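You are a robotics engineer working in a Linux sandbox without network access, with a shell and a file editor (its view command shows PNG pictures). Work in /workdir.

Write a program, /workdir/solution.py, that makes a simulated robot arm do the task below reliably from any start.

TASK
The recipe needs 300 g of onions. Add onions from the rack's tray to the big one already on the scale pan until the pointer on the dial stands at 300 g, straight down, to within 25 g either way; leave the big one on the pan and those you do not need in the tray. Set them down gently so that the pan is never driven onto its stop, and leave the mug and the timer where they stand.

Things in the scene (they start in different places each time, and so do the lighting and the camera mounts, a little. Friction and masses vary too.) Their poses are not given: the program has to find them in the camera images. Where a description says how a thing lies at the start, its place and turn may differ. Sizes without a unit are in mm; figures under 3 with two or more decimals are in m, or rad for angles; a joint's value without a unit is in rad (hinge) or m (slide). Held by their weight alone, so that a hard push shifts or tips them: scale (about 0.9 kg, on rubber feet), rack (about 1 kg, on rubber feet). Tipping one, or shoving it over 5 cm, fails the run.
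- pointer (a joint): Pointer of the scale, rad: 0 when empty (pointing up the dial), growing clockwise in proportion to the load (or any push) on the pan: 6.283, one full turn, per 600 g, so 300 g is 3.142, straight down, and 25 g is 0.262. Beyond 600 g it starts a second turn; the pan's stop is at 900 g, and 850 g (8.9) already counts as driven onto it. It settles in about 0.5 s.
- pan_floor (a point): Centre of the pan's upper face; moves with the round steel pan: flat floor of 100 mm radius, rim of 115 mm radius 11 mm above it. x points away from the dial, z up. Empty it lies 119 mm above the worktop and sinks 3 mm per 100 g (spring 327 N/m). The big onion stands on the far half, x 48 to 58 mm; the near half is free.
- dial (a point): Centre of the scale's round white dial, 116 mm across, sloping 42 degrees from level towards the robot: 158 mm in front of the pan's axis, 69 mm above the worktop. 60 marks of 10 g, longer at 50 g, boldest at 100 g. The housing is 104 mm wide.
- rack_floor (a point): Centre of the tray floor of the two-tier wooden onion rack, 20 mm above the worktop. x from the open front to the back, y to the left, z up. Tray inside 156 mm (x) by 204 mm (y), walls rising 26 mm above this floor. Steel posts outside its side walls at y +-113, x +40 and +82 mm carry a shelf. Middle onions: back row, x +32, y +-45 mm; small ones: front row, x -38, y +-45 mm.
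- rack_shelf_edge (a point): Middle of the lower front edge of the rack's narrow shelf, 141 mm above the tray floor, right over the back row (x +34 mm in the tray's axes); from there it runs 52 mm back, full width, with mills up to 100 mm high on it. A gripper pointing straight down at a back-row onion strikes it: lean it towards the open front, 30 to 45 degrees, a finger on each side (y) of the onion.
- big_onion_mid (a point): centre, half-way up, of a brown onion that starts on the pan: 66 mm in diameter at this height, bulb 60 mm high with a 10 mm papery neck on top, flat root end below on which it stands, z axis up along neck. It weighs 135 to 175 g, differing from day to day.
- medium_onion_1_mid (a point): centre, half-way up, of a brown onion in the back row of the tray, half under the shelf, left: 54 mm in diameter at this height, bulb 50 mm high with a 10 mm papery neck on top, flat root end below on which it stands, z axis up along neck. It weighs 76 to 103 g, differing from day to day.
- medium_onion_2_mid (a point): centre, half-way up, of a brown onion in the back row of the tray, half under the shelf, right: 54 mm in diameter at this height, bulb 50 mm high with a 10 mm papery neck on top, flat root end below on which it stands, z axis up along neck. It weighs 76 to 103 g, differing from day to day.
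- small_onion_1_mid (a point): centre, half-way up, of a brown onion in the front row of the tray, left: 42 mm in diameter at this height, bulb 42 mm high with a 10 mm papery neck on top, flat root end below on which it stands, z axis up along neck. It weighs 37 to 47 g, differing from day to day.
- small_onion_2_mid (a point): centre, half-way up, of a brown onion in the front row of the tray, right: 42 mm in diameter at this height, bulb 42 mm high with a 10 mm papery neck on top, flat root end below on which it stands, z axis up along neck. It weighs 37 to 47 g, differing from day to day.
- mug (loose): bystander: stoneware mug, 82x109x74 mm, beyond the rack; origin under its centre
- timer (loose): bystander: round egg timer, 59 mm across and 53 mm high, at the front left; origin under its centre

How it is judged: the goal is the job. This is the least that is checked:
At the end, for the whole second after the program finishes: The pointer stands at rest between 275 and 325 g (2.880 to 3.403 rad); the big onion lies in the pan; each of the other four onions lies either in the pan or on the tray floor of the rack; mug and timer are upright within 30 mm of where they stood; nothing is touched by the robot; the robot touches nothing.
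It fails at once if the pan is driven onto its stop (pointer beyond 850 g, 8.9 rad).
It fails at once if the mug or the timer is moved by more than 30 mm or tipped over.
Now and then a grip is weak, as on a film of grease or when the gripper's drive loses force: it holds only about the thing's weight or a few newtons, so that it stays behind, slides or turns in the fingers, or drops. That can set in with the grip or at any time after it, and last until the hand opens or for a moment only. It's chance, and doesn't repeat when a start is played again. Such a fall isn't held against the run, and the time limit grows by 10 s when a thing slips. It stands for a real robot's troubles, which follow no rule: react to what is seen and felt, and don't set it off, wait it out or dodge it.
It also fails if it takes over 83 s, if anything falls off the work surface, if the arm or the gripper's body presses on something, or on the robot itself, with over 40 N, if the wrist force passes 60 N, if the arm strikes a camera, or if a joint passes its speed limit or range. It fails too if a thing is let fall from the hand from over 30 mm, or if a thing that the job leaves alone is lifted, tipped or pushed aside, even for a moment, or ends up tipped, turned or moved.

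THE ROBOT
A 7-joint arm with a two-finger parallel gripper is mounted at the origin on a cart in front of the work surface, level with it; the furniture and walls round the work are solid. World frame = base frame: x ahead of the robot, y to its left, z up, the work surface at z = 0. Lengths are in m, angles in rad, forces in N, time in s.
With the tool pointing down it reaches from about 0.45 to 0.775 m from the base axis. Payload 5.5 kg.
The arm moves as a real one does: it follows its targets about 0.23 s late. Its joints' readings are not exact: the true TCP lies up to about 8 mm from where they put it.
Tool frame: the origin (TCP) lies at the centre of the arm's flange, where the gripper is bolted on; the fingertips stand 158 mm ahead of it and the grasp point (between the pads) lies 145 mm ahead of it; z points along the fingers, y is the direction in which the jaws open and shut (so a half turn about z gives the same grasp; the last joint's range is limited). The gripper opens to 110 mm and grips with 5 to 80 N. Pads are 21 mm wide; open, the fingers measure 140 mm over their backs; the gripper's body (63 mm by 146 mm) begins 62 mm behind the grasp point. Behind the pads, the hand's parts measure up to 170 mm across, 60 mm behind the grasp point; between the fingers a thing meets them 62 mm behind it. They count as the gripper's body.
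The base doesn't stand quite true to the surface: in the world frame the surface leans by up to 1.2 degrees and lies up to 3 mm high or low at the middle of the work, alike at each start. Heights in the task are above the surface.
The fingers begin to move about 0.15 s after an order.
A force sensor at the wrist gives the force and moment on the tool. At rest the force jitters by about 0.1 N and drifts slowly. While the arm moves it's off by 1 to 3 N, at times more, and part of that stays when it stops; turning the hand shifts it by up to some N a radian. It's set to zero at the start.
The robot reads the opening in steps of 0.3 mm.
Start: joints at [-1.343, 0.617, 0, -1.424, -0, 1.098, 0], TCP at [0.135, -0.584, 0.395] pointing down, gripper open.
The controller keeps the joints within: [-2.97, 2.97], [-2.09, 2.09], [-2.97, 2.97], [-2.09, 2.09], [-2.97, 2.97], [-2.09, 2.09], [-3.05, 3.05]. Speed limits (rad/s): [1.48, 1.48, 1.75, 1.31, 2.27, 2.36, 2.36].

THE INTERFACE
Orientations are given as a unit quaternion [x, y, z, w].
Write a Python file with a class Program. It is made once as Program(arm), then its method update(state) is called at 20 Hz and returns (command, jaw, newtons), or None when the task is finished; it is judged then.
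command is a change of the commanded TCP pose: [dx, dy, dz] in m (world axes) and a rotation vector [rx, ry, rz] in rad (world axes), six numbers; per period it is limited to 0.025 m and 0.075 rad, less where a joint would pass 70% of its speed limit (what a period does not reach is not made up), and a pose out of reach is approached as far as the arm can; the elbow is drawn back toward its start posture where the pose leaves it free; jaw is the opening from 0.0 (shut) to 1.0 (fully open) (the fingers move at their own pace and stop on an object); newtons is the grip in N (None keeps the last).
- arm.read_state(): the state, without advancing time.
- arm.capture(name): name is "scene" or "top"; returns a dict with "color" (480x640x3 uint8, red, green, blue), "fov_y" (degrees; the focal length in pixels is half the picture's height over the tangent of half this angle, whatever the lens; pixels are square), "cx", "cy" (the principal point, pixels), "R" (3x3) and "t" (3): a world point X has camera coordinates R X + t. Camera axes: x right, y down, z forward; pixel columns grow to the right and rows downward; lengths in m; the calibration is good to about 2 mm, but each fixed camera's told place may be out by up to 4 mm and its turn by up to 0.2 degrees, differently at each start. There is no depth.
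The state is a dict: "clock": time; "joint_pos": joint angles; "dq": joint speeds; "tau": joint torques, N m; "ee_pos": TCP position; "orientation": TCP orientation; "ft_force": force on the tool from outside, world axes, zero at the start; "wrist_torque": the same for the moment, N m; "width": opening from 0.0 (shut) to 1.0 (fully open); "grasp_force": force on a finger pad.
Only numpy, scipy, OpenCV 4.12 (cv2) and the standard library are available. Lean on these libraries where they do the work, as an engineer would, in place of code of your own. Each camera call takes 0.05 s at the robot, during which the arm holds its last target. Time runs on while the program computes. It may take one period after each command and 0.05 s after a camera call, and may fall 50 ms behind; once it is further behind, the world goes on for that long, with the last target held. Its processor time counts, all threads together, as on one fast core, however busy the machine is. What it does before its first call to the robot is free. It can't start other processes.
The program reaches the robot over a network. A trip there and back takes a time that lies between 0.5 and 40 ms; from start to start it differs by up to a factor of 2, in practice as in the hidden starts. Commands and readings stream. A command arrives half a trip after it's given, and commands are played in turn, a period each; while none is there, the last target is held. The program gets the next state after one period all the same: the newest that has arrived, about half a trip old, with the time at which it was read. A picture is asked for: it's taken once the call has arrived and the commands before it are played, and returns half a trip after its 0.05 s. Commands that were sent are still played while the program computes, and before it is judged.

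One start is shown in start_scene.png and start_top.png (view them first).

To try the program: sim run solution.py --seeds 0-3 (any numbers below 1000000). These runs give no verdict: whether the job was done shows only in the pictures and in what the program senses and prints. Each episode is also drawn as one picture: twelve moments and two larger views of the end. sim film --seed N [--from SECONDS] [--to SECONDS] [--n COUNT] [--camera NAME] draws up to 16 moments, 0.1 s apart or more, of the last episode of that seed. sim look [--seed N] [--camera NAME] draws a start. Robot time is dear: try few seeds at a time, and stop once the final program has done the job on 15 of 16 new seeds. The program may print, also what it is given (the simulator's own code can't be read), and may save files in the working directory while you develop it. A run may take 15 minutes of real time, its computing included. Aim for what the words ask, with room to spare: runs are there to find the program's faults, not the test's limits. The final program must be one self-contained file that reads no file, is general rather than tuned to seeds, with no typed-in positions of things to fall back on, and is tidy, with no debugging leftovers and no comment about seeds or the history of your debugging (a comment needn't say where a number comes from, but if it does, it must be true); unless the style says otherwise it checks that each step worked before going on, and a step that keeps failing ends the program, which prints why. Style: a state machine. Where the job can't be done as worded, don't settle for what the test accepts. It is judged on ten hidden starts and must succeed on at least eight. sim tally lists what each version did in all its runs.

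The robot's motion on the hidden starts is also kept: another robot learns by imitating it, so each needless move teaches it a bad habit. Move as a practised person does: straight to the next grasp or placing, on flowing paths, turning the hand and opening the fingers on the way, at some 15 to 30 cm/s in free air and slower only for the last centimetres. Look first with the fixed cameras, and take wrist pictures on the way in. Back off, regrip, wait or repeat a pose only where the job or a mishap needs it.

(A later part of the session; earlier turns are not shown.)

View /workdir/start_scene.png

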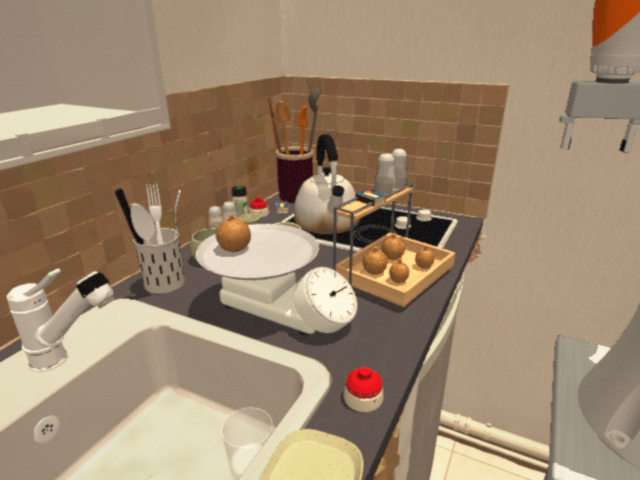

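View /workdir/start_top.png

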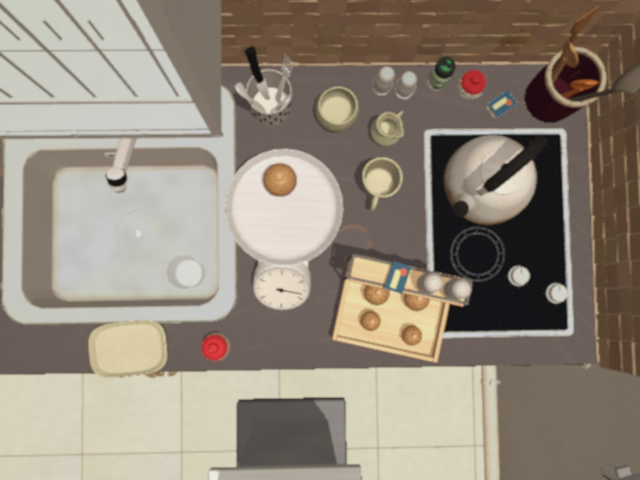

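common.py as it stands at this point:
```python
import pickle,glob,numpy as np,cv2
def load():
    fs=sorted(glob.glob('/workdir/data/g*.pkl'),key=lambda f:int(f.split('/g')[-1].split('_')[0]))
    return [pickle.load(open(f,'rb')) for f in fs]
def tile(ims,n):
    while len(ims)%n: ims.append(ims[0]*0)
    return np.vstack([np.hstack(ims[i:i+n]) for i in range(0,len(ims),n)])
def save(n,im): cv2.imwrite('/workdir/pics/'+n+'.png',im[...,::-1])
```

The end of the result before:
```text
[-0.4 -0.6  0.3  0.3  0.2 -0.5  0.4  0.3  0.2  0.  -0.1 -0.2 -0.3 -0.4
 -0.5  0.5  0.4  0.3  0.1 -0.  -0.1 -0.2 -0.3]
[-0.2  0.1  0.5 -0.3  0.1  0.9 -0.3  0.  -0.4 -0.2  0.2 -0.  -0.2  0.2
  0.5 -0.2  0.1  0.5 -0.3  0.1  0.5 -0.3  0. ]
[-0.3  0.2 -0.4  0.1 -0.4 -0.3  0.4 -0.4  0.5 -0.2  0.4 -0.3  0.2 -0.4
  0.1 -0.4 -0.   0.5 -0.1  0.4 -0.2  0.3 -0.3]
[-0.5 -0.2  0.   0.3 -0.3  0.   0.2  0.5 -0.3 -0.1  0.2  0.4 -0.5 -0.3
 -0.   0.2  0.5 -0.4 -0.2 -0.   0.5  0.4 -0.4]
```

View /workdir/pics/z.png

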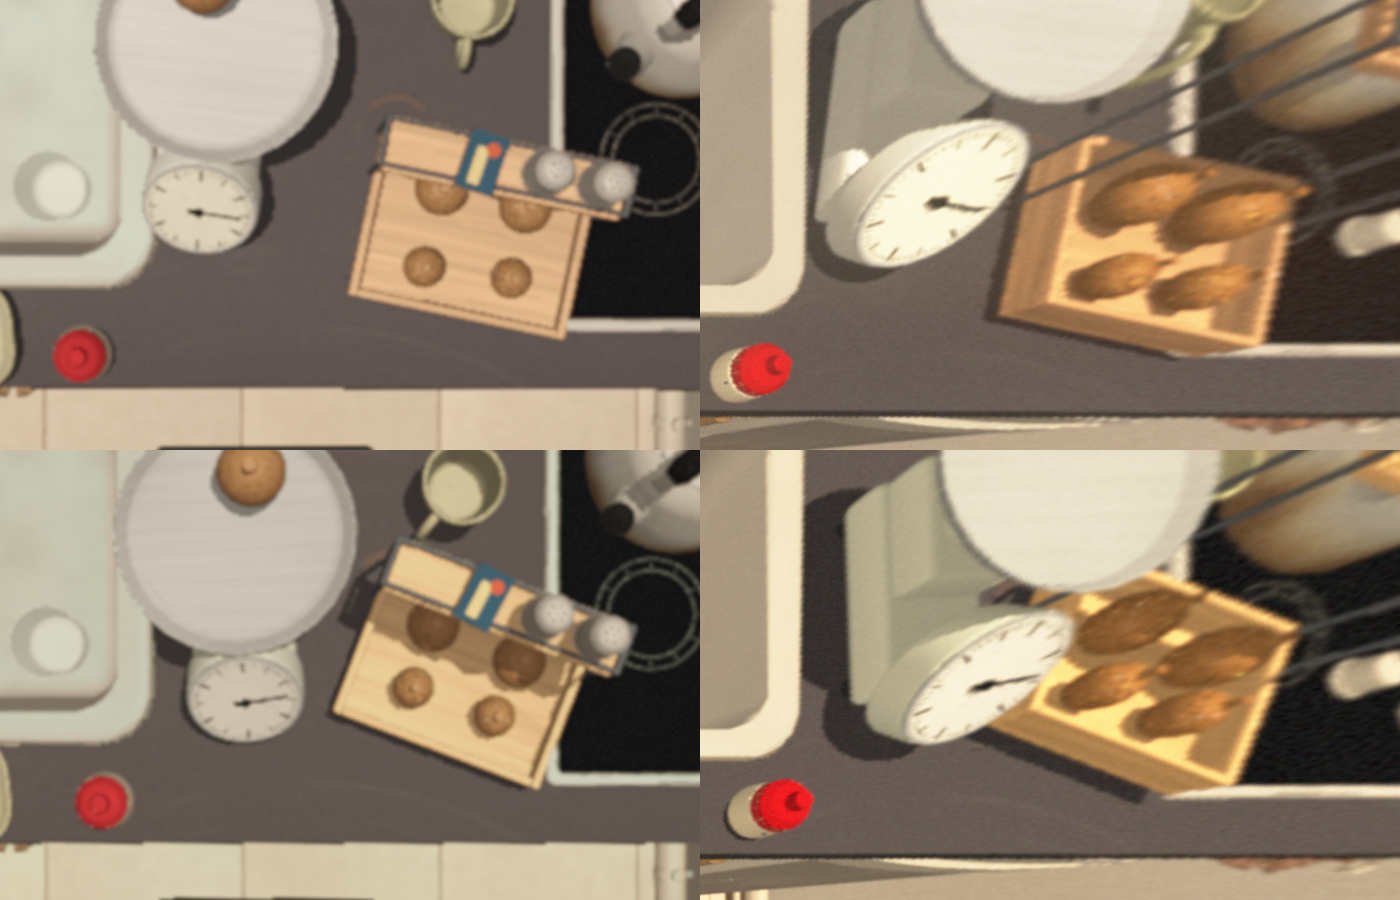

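```bash
cd /workdir; cat > t2.py <<'E'
from common import *
D=load()
def ch(im):
    f=cv2.GaussianBlur(im.astype(np.float32),(0,0),0.7)+4
    L=np.log(f); a=L[...,0]-L[...,1]; b=L[...,0]-L[...,2]
    return a,b
def vis(a,lo,hi): return cv2.applyColorMap(np.clip((a-lo)/(hi-lo)*255,0,255).astype(np.uint8),cv2.COLORMAP_TURBO)[...,::-1]
save('tops',tile([cv2.resize(vis(ch(d['top']['color'])[0],0,.6)[120:400,190:510],None,fx=1.5,fy=1.5) for d in D],4))
save('z',tile([cv2.resize(vis(ch(d['top']['color'])[1],0,1.4)[120:400,190:510],None,fx=1.5,fy=1.5) for d in D],4))
save('scenes',tile([cv2.resize(vis(ch(d['scene']['color'])[0],0,.7)[130:380,160:480],None,fx=1.5,fy=1.5) for d in D],4))
E
python3 t2.py
```

View /workdir/pics/tops.png

View /workdir/pics/scenes.png

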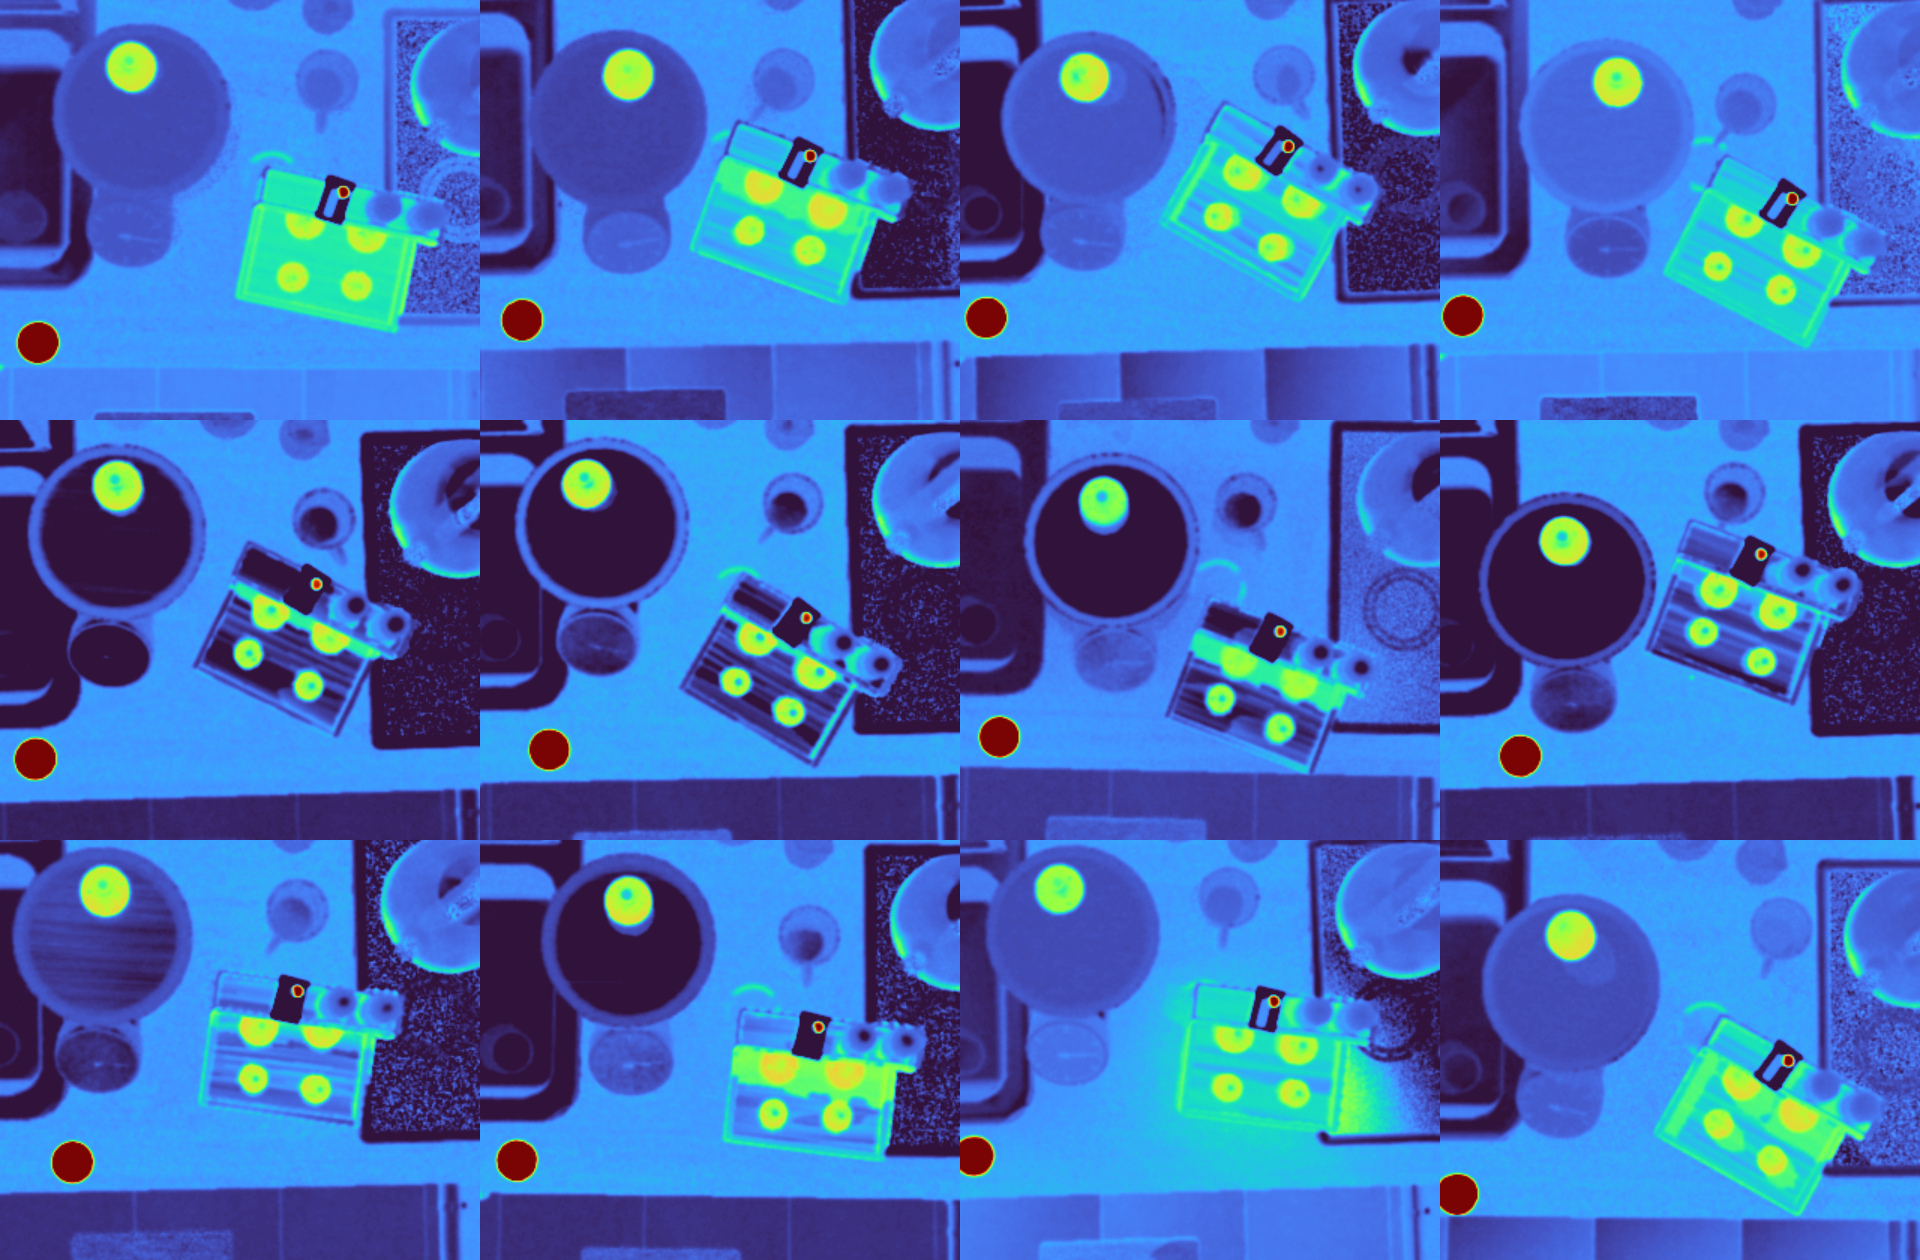

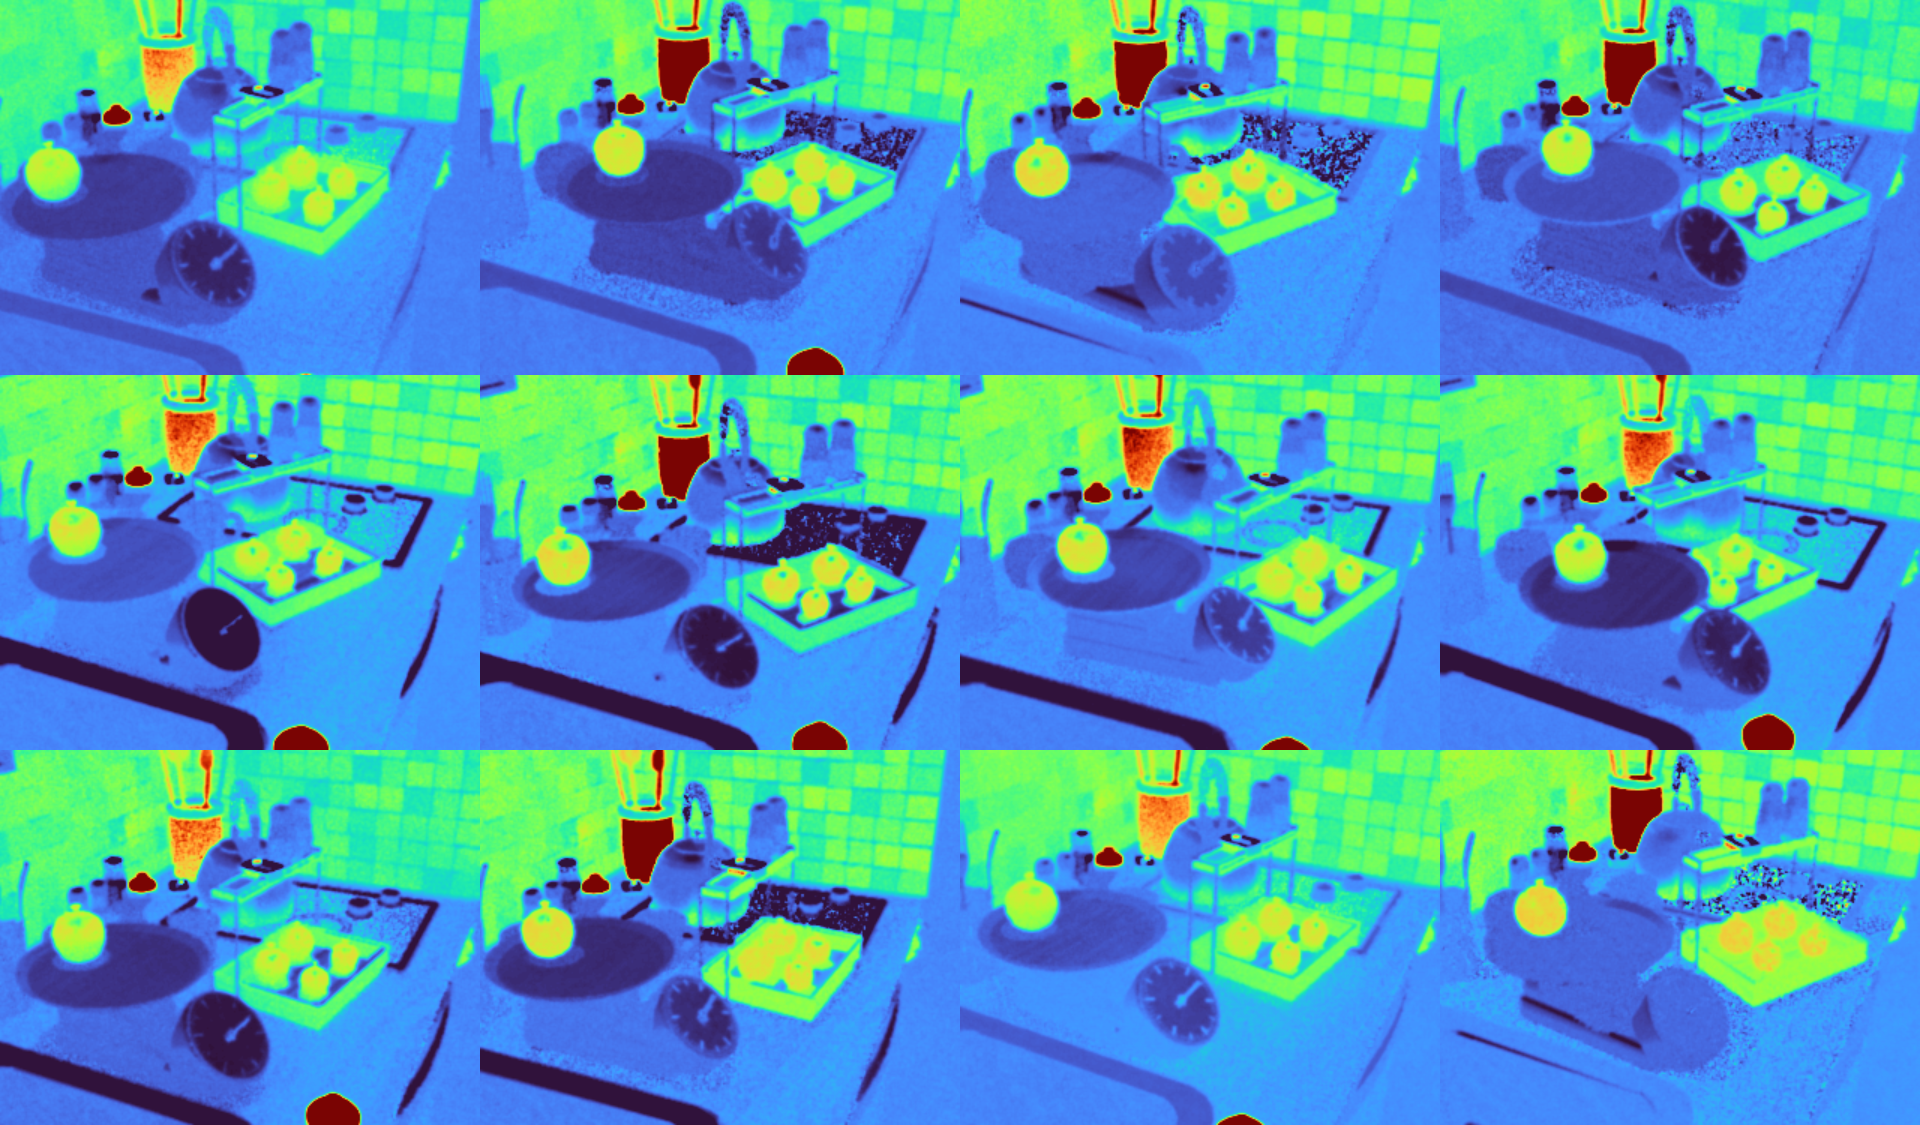

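```bash
cd /workdir; mkdir -p ex; cat > explore.py <<'E'
import numpy as np, pickle, os
from scipy.spatial.transform import Rotation as Ro
def pose(v):
    R=Ro.from_euler('z',v[3])*Ro.from_euler('y',np.pi-v[4])
    return v[:3]-R.apply([0,0,.145]),R
class Program:
    def __init__(s, arm):
        s.arm=arm; s.g=None; s.log=[]; s.shots=[]
    def run(s):
        st=s.st; s.p=st['ee_pos'].copy(); s.R=Ro.from_quat(st['orientation'])
        cur=np.array([*(s.p+s.R.apply([0,0,.145])),-1.343,0])
        s.shots.append((s.st,s.arm.capture('scene'),s.arm.capture('top')))
        for v,T,jaw,shot in [([.42,-.25,.24,-.4,0],2.5,.7,0),([.50,-.18,.14,-.19,.35],1.2,.7,1),([.53,-.185,.10,-.19,.52],1,.7,1),([.484,-.174,.11,-.19,0],1.2,.6,1),([.5,-.12,.22,-.1,0.1],1.2,.6,0),([.65,.03,.2,0,.52],1.5,.5,1),([.65,.03,.2,0,0],1.2,0,1),([.6,.03,.25,1.2,0],2,1,1)]:
            v=np.array(v,float); n=int(T*20)
            for i in range(1,n+1+(14 if shot else 0)):
                u=min(i/n,1); u=u*u*(3-2*u)
                p,R=pose(cur+(v-cur)*u)
                c=np.r_[p-s.p,(R*s.R.inv()).as_rotvec()]; s.p,s.R=p,R
                s.log.append((s.st,p,R.as_quat(),jaw))
                yield c,jaw,20
            cur=v
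            if shot: s.shots.append((s.st,s.arm.capture('scene'),s.arm.capture('top')))
        pickle.dump((s.log,s.shots),open('/workdir/ex/e%.3f.pkl'%s.shots[0][2]['t'][1],'wb'))
    def update(s, st):
        s.st=st
        if s.g is None: s.g=s.run()
        return next(s.g,None)
E
sim run explore.py --seeds 0; ls ex pics
```

```text
seed 0: ran (18.09 s)
  peaks (forces smoothed over 0.04 s; joint_speed as a share of its limit): {'wrist_N': 0.98, 'joint_speed': 0.46}
seed 0 drawn, picture: /workdir/pics/film_13_0.png
1 run
ex:
e0.589.pkl

pics:
film_13_0.png
look_1.png
scenes.png
tops.png
z.png
```

```bash
cd /workdir; cat >> common.py <<'E'
from scipy.spatial.transform import Rotation as Ro
def proj(c,X):
    f=240/np.tan(np.radians(c['fov_y']/2)); P=X@c['R'].T+c['t']
    return P[...,:2]/P[...,2:]*f+[c['cx'],c['cy']]
E
cat > t3.py <<'E'
from common import *
import itertools
log,shots=pickle.load(open(glob.glob('ex/*')[0],'rb'))
ims=[]
for st,sc,tp in shots:
    R=Ro.from_quat(st['orientation']); p=st['ee_pos']
    for c in (sc,tp):
        o=np.round(proj(c,p+R.apply([0,0,.09]))).astype(int)
        im=cv2.getRectSubPix(c['color'],(121,121),tuple(map(float,o))); im=cv2.resize(im,None,fx=4,fy=4,interpolation=cv2.INTER_CUBIC)
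        w=st['width']*.055
        pts=[[x,y,z] for x in(-.0315,.0315) for y in (-.073,.073) for z in (.083,)]+[[x,y,.158] for x in (-.0105,.0105) for y in(-w,w)]+[[0,0,0]]
        for u in proj(c,p+R.apply(pts)):
            cv2.circle(im,tuple(np.round((u-o+60.5)*4-.5).astype(int)),2,(0,255,0),-1)
        ims.append(im)
save('z',tile(ims,4))
for i,(st,p,q,j) in enumerate(log):
    if i%4==0 or 70<i<92: print(i,round(st['clock'],3),np.round((p-st['ee_pos'])*1e3,1),np.round(st['ft_force'],2),round(st['width'],3),j,np.round(st['joint_pos'],2))
E
python3 t3.py
```

View /workdir/pics/z.png

View /workdir/pics/film_13_0.png

```text
0 0.0 [ 0.4  0.2 -0. ] [0. 0. 0.] 1.0 0.7 [-1.34  0.62  0.   -1.42 -0.    1.1   0.  ]
4 0.308 [ 7.6  8.8 -0.3] [-0.53 -0.54  0.21] 0.939 0.7 [-1.34  0.62  0.   -1.42 -0.    1.1  -0.  ]
8 0.508 [19.  22.3 -0.6] [-1.17 -0.31 -0.18] 0.706 0.7 [-1.34  0.61  0.   -1.44 -0.    1.09 -0.  ]
12 0.708 [29.1 34.5 -1. ] [-2.07 -0.91  0.42] 0.7 0.7 [-1.32  0.58  0.02 -1.48 -0.01  1.08 -0.01]
16 0.908 [37.  44.  -1.3] [-1.   -1.14 -1.22] 0.7 0.7 [-1.28  0.55  0.04 -1.54 -0.02  1.05 -0.03]
20 1.108 [42.4 50.8 -1.6] [-0.45  0.32 -0.41] 0.7 0.7 [-1.24  0.51  0.06 -1.61 -0.03  1.02 -0.04]
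24 1.308 [45.4 54.6 -1.7] [-2.86  0.47 -0.94] 0.7 0.7 [-1.18  0.47  0.09 -1.67 -0.05  1.   -0.05]
28 1.508 [46.  55.6 -1.7] [ 0.4   0.47 -0.73] 0.7 0.7 [-1.12  0.44  0.12 -1.73 -0.06  0.98 -0.06]
32 1.708 [44.3 53.7 -1.6] [ 0.29  0.56 -0.47] 0.7 0.7 [-1.04  0.41  0.15 -1.77 -0.08  0.96 -0.05]
36 1.908 [40.4 48.9 -1.5] [ 0.09 -0.45  0.12] 0.7 0.7 [-0.97  0.4   0.18 -1.8  -0.09  0.95 -0.05]
40 2.108 [34.  41.2 -1.2] [-0.49  0.59  0.14] 0.7 0.7 [-0.89  0.4   0.21 -1.81 -0.1   0.94 -0.04]
44 2.308 [25.3 30.6 -0.9] [-0.61  1.35  1.24] 0.7 0.7 [-0.83  0.4   0.23 -1.81 -0.11  0.94 -0.04]
48 2.508 [14.1 17.1 -0.5] [-1.27 -0.49 -0.97] 0.7 0.7 [-0.77  0.41  0.24 -1.8  -0.11  0.95 -0.04]
52 2.708 [ 5.1  8.3 -4.4] [-0.66  0.73 -0.81] 0.7 0.7 [-0.73  0.41  0.23 -1.8  -0.11  0.95 -0.04]
56 2.908 [  6.4  16.3 -18.2] [-0.66 -1.    0.26] 0.7 0.7 [-0.71  0.41  0.22 -1.8  -0.11  0.93 -0.05]
60 3.108 [  9.   24.5 -30.2] [-0.17  0.43  0.29] 0.7 0.7 [-0.69  0.42  0.22 -1.83 -0.11  0.85 -0.05]
64 3.308 [  9.9  26.6 -35.8] [-0.01 -1.63 -0.04] 0.7 0.7 [-0.65  0.43  0.22 -1.88 -0.11  0.71 -0.05]
68 3.508 [  8.7  22.7 -33.1] [-0.09  0.36 -1.35] 0.7 0.7 [-0.62  0.46  0.22 -1.94 -0.12  0.55 -0.05]
71 3.658 [  6.5  16.4 -25.2] [-1.73 -0.43 -1.37] 0.7 0.7 [-0.59  0.49  0.22 -1.97 -0.13  0.44 -0.06]
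72 3.708 [  5.4  13.7 -21.3] [-0.92 -1.02 -0.57] 0.7 0.7 [-0.58  0.5   0.21 -1.98 -0.13  0.4  -0.06]
73 3.758 [  4.3  10.8 -16.9] [-0.28 -0.15 -0.05] 0.7 0.7 [-0.57  0.51  0.21 -1.98 -0.14  0.37 -0.06]
74 3.808 [  3.1   7.9 -12.4] [-0.23 -0.27 -1.41] 0.7 0.7 [-0.57  0.51  0.21 -1.99 -0.14  0.34 -0.06]
75 3.858 [ 2.2  5.6 -8.8] [-0.53  0.12 -1.26] 0.7 0.7 [-0.56  0.52  0.21 -1.99 -0.14  0.32 -0.06]
76 3.908 [ 1.5  3.7 -5.9] [-0.18  0.32 -1.56] 0.7 0.7 [-0.56  0.53  0.21 -2.   -0.14  0.3  -0.07]
77 3.958 [ 1.   2.4 -3.8] [-1.17  0.52 -1.04] 0.7 0.7 [-0.55  0.53  0.21 -2.   -0.14  0.29 -0.07]
78 4.008 [ 0.6  1.5 -2.4] [-1.08  0.6  -0.73] 0.7 0.7 [-0.55  0.53  0.21 -2.   -0.14  0.28 -0.07]
79 4.058 [ 0.4  1.  -1.5] [-0.93  0.03 -0.19] 0.7 0.7 [-0.55  0.53  0.21 -2.   -0.14  0.28 -0.07]
80 4.108 [ 0.3  0.6 -0.9] [-0.77 -0.1  -0.36] 0.7 0.7 [-0.55  0.53  0.21 -2.   -0.14  0.27 -0.07]
81 4.158 [ 0.1  0.3 -0.6] [-0.84 -0.6  -0.5 ] 0.7 0.7 [-0.55  0.54  0.2  -2.01 -0.14  0.27 -0.07]
82 4.208 [ 0.1  0.2 -0.4] [-0.76 -0.17 -0.42] 0.7 0.7 [-0.55  0.54  0.2  -2.01 -0.14  0.27 -0.07]
83 4.258 [ 0.1  0.1 -0.2] [-0.68 -0.38 -0.23] 0.7 0.7 [-0.55  0.54  0.2  -2.01 -0.14  0.27 -0.07]
84 4.308 [ 0.   0.1 -0.1] [-0.76 -0.19 -0.61] 0.7 0.7 [-0.55  0.54  0.2  -2.01 -0.14  0.27 -0.07]
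85 4.358 [ 0.   0.  -0.1] [-0.92 -0.2  -0.63] 0.7 0.7 [-0.55  0.54  0.2  -2.01 -0.14  0.27 -0.07]
86 4.408 [ 0.  0. -0.] [-0.98 -0.15 -0.46] 0.7 0.7 [-0.55  0.54  0.2  -2.01 -0.14  0.27 -0.07]
87 4.458 [ 0.  0. -0.] [-0.89 -0.24 -0.54] 0.7 0.7 [-0.55  0.54  0.2  -2.01 -0.14  0.27 -0.07]
88 4.508 [ 0.1  0.  -0.4] [-0.89 -0.34 -0.61] 0.7 0.7 [-0.55  0.54  0.2  -2.01 -0.14  0.27 -0.07]
89 4.667 [ 0.2 -0.  -1.4] [-0.95 -0.41 -0.62] 0.7 0.7 [-0.55  0.54  0.2  -2.01 -0.14  0.27 -0.07]
90 4.717 [ 0.4 -0.1 -2.9] [-0.99 -0.29 -0.41] 0.7 0.7 [-0.55  0.54  0.2  -2.01 -0.14  0.27 -0.07]
91 4.767 [ 0.8 -0.1 -5. ] [-1.21 -0.54 -0.33] 0.7 0.7 [-0.55  0.54  0.2  -2.01 -0.14  0.27 -0.07]
92 4.817 [ 1.1 -0.1 -7.3] [-1.04 -0.38 -0.36] 0.7 0.7 [-0.55  0.54  0.2  -2.01 -0.14  0.26 -0.07]
96 5.017 [  2.4  -0.2 -15.8] [-0.83 -0.71 -0.19] 0.7 0.7 [-0.54  0.55  0.2  -2.01 -0.14  0.23 -0.07]
100 5.217 [  3.1  -0.3 -19.6] [-0.31 -1.14  0.09] 0.7 0.7 [-0.54  0.57  0.19 -2.02 -0.14  0.16 -0.08]
104 5.417 [  2.7  -0.2 -17. ] [-1.34  0.11 -1.47] 0.7 0.7 [-0.53  0.6   0.18 -2.03 -0.13  0.07 -0.08]
108 5.617 [ 1.2 -0.1 -7.7] [-1.43  0.14 -0.59] 0.7 0.7 [-0.53  0.64  0.17 -2.04 -0.13 -0.01 -0.09]
112 5.817 [ 0.3 -0.  -1.5] [-0.9  -0.28 -0.68] 0.7 0.7 [-0.52  0.65  0.17 -2.04 -0.13 -0.05 -0.09]
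116 6.017 [ 0.  -0.  -0.2] [-0.9  -0.12 -0.47] 0.7 0.7 [-0.52  0.65  0.17 -2.04 -0.13 -0.06 -0.09]
120 6.217 [ 0. -0. -0.] [-0.95 -0.26 -0.46] 0.7 0.7 [-0.52  0.66  0.17 -2.04 -0.13 -0.06 -0.09]
124 6.533 [ 0.8 -0.1  2. ] [-0.92 -0.23 -0.52] 0.7 0.6 [-0.52  0.66  0.17 -2.04 -0.13 -0.06 -0.09]
128 6.733 [ 3.7 -0.3  7.8] [-1.02 -0.37 -0.73] 0.606 0.6 [-0.52  0.65  0.17 -2.04 -0.13 -0.03 -0.09]
132 6.933 [ 6.6 -0.6 11.1] [-0.99 -0.13  0.13] 0.6 0.6 [-0.51  0.64  0.16 -2.01 -0.13  0.06 -0.09]
136 7.133 [ 8.3 -0.8 10.2] [-1.44  0.11  0.71] 0.6 0.6 [-0.49  0.64  0.15 -1.96 -0.12  0.22 -0.08]
140 7.333 [ 7.9 -0.8  6.9] [-0.49 -0.79 -0.26] 0.6 0.6 [-0.47  0.64  0.14 -1.9  -0.12  0.4  -0.07]
144 7.533 [ 5.1 -0.5  3.3] [-0.5   0.33 -0.14] 0.6 0.6 [-0.45  0.65  0.13 -1.84 -0.12  0.56 -0.07]
148 7.733 [ 1.4 -0.1  0.9] [-0.97  0.44 -0.11] 0.6 0.6 [-0.44  0.67  0.12 -1.8  -0.11  0.66 -0.07]
152 7.933 [ 0.2 -0.   0.2] [-0.63  0.19 -0.09] 0.6 0.6 [-0.43  0.67  0.11 -1.79 -0.11  0.69 -0.07]
156 8.133 [ 0. -0.  0.] [-0.69 -0.27 -0.23] 0.6 0.6 [-0.42  0.67  0.1  -1.79 -0.1   0.69 -0.08]
160 8.333 [0.  0.3 0.6] [-0.74 -0.45 -0.02] 0.6 0.6 [-0.42  0.67  0.09 -1.79 -0.09  0.69 -0.08]
164 8.65 [ 0.2  6.1 11.8] [-0.93 -1.27 -0.9 ] 0.6 0.6 [-0.41  0.67  0.09 -1.79 -0.08  0.69 -0.09]
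168 8.85 [ 0.4 13.5 26.5] [-1.85 -0.23 -1.62] 0.6 0.6 [-0.4   0.65  0.09 -1.79 -0.08  0.7  -0.09]
172 9.05 [ 0.4 17.9 35. ] [-2.11 -1.42 -0.35] 0.6 0.6 [-0.39  0.61  0.09 -1.8  -0.07  0.71 -0.09]
176 9.25 [ 0.2 18.  35.4] [-0.87 -0.58 -0.07] 0.6 0.6 [-0.37  0.55  0.1  -1.81 -0.07  0.73 -0.1 ]
180 9.45 [ 0.1 13.9 27.5] [-0.9  -0.11  1.05] 0.6 0.6 [-0.35  0.5   0.1  -1.82 -0.06  0.76 -0.1 ]
184 9.65 [ 0.3  6.5 11.8] [-0.3  -1.07  0.67] 0.6 0.5 [-0.34  0.46  0.11 -1.82 -0.05  0.78 -0.1 ]
188 9.85 [ 6.3 12.1  0.4] [-1.24 -0.63  0.81] 0.55 0.5 [-0.33  0.44  0.11 -1.82 -0.05  0.79 -0.1 ]
192 10.05 [14.9 25.7 -4.5] [-1.74  0.23 -0.3 ] 0.5 0.5 [-0.31  0.44  0.11 -1.82 -0.04  0.77 -0.09]
196 10.25 [21.2 35.9 -7.7] [-3.14 -0.39 -0.11] 0.5 0.5 [-0.27  0.45  0.11 -1.82 -0.05  0.71 -0.07]
200 10.45 [24.2 40.3 -9.9] [-1.74  0.44 -0.91] 0.5 0.5 [-0.22  0.46  0.1  -1.82 -0.06  0.63 -0.02]
204 10.65 [ 23.9  38.8 -10.7] [-0.35 -1.6   0.76] 0.5 0.5 [-0.15  0.49  0.09 -1.81 -0.07  0.53  0.03]
208 10.85 [19.9 31.5 -9.6] [-1.73 -1.51 -1.4 ] 0.5 0.5 [-0.07  0.52  0.07 -1.8  -0.09  0.43  0.08]
212 11.05 [12.1 18.7 -6.1] [ 0.95  0.33 -0.44] 0.5 0.5 [-0.01  0.55  0.04 -1.78 -0.11  0.35  0.13]
216 11.25 [ 3.3  5.  -1.6] [-0.64  0.52 -0.49] 0.5 0.5 [ 0.04  0.57  0.02 -1.77 -0.11  0.3   0.15]
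220 11.45 [ 0.6  0.8 -0.2] [-0.99 -0.54 -1.08] 0.5 0.5 [ 0.05  0.57  0.01 -1.76 -0.11  0.29  0.16]
224 11.65 [ 0.1  0.1 -0. ] [-1.02 -0.31 -0.34] 0.5 0.5 [ 0.06  0.57  0.   -1.76 -0.11  0.29  0.15]
228 11.85 [0.3 0.  0.2] [-1.05 -0.47 -0.44] 0.5 0 [ 0.06  0.57 -0.   -1.76 -0.1   0.29  0.15]
232 12.167 [ 7.2 -0.   3.8] [-1.17 -0.42 -1.01] 0.439 0 [ 0.06  0.57 -0.   -1.76 -0.1   0.29  0.14]
236 12.367 [16.5  0.   7.5] [-1.59 -0.03 -0.84] 0.017 0 [ 0.05  0.58  0.01 -1.73 -0.09  0.35  0.13]
240 12.567 [22.6  0.   7.8] [-1.44  0.8  -0.37] 0.003 0 [ 0.04  0.61  0.02 -1.66 -0.07  0.49  0.11]
244 12.767 [23.5  0.   5.4] [-1.57 -0.27 -0.05] 0.003 0 [ 0.03  0.65  0.03 -1.55 -0.06  0.67  0.09]
248 12.967 [18.5  0.   2.3] [-0.46 -0.82  0.68] 0.003 0 [ 0.02  0.7   0.04 -1.43 -0.04  0.85  0.08]
252 13.167 [7.9 0.  0.7] [-1.1  -0.54  0.31] 0.003 0 [ 0.02  0.75  0.04 -1.33 -0.04  1.    0.07]
256 13.367 [1.5 0.  0.2] [-1.2  -0.51 -0.16] 0.003 0 [ 0.02  0.78  0.04 -1.28 -0.03  1.07  0.07]
260 13.567 [ 0.2 -0.   0. ] [-1.71 -0.25 -0.14] 0.003 0 [ 0.03  0.78  0.04 -1.27 -0.03  1.08  0.06]
264 13.767 [ 0.  0. -0.] [-1.5  -0.43 -0.01] 0.003 0 [ 0.03  0.78  0.03 -1.27 -0.03  1.09  0.06]
268 14.083 [-0.8 -0.   0.8] [-1.52 -0.4   0.02] 0.003 1 [ 0.03  0.78  0.03 -1.27 -0.02  1.09  0.06]
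272 14.283 [-3.5 -0.   3.6] [-1.1  -0.49 -0.27] 0.386 1 [ 0.03  0.78  0.03 -1.27 -0.02  1.09  0.05]
276 14.483 [-6.3 -0.   6.4] [-1.14 -0.27  0.15] 0.97 1 [ 0.02  0.78  0.04 -1.28 -0.03  1.09 -0.  ]
280 14.683 [-8.4  0.   8.5] [-1.14 -0.41 -0.16] 1.0 1 [ 0.01  0.76  0.06 -1.3  -0.05  1.09 -0.1 ]
284 14.883 [-9.8  0.   9.8] [-1.42 -1.81 -1.21] 1.0 1 [-0.01  0.74  0.09 -1.31 -0.07  1.09 -0.23]
288 15.083 [-10.3   0.   10.3] [-1.74  0.11 -0.05] 1.0 1 [-0.03  0.72  0.12 -1.34 -0.09  1.09 -0.38]
292 15.283 [-9.9  0.   9.9] [-0.94 -0.68 -0.37] 1.0 1 [-0.05  0.7   0.15 -1.36 -0.11  1.09 -0.55]
296 15.483 [-8.7  0.   8.7] [-1.58 -1.28  0.72] 1.0 1 [-0.06  0.68  0.18 -1.38 -0.12  1.1  -0.7 ]
300 15.683 [-6.7  0.   6.7] [-0.18 -1.39 -0.57] 1.0 1 [-0.08  0.66  0.2  -1.4  -0.13  1.1  -0.85]
304 15.883 [-3.8  0.   3.8] [-0.38 -0.98 -0.27] 1.0 1 [-0.09  0.64  0.21 -1.41 -0.14  1.11 -0.96]
308 16.083 [-1.  0.  1.] [-0.37 -1.44 -0.17] 1.0 1 [-0.09  0.63  0.21 -1.42 -0.14  1.11 -1.03]
312 16.283 [-0.2  0.   0.2] [-0.98 -1.5  -0.12] 1.0 1 [-0.08  0.63  0.2  -1.42 -0.13  1.11 -1.06]
316 16.483 [-0. -0.  0.] [-0.89 -1.44 -0.16] 1.0 1 [-0.07  0.63  0.19 -1.42 -0.12  1.11 -1.07]
```

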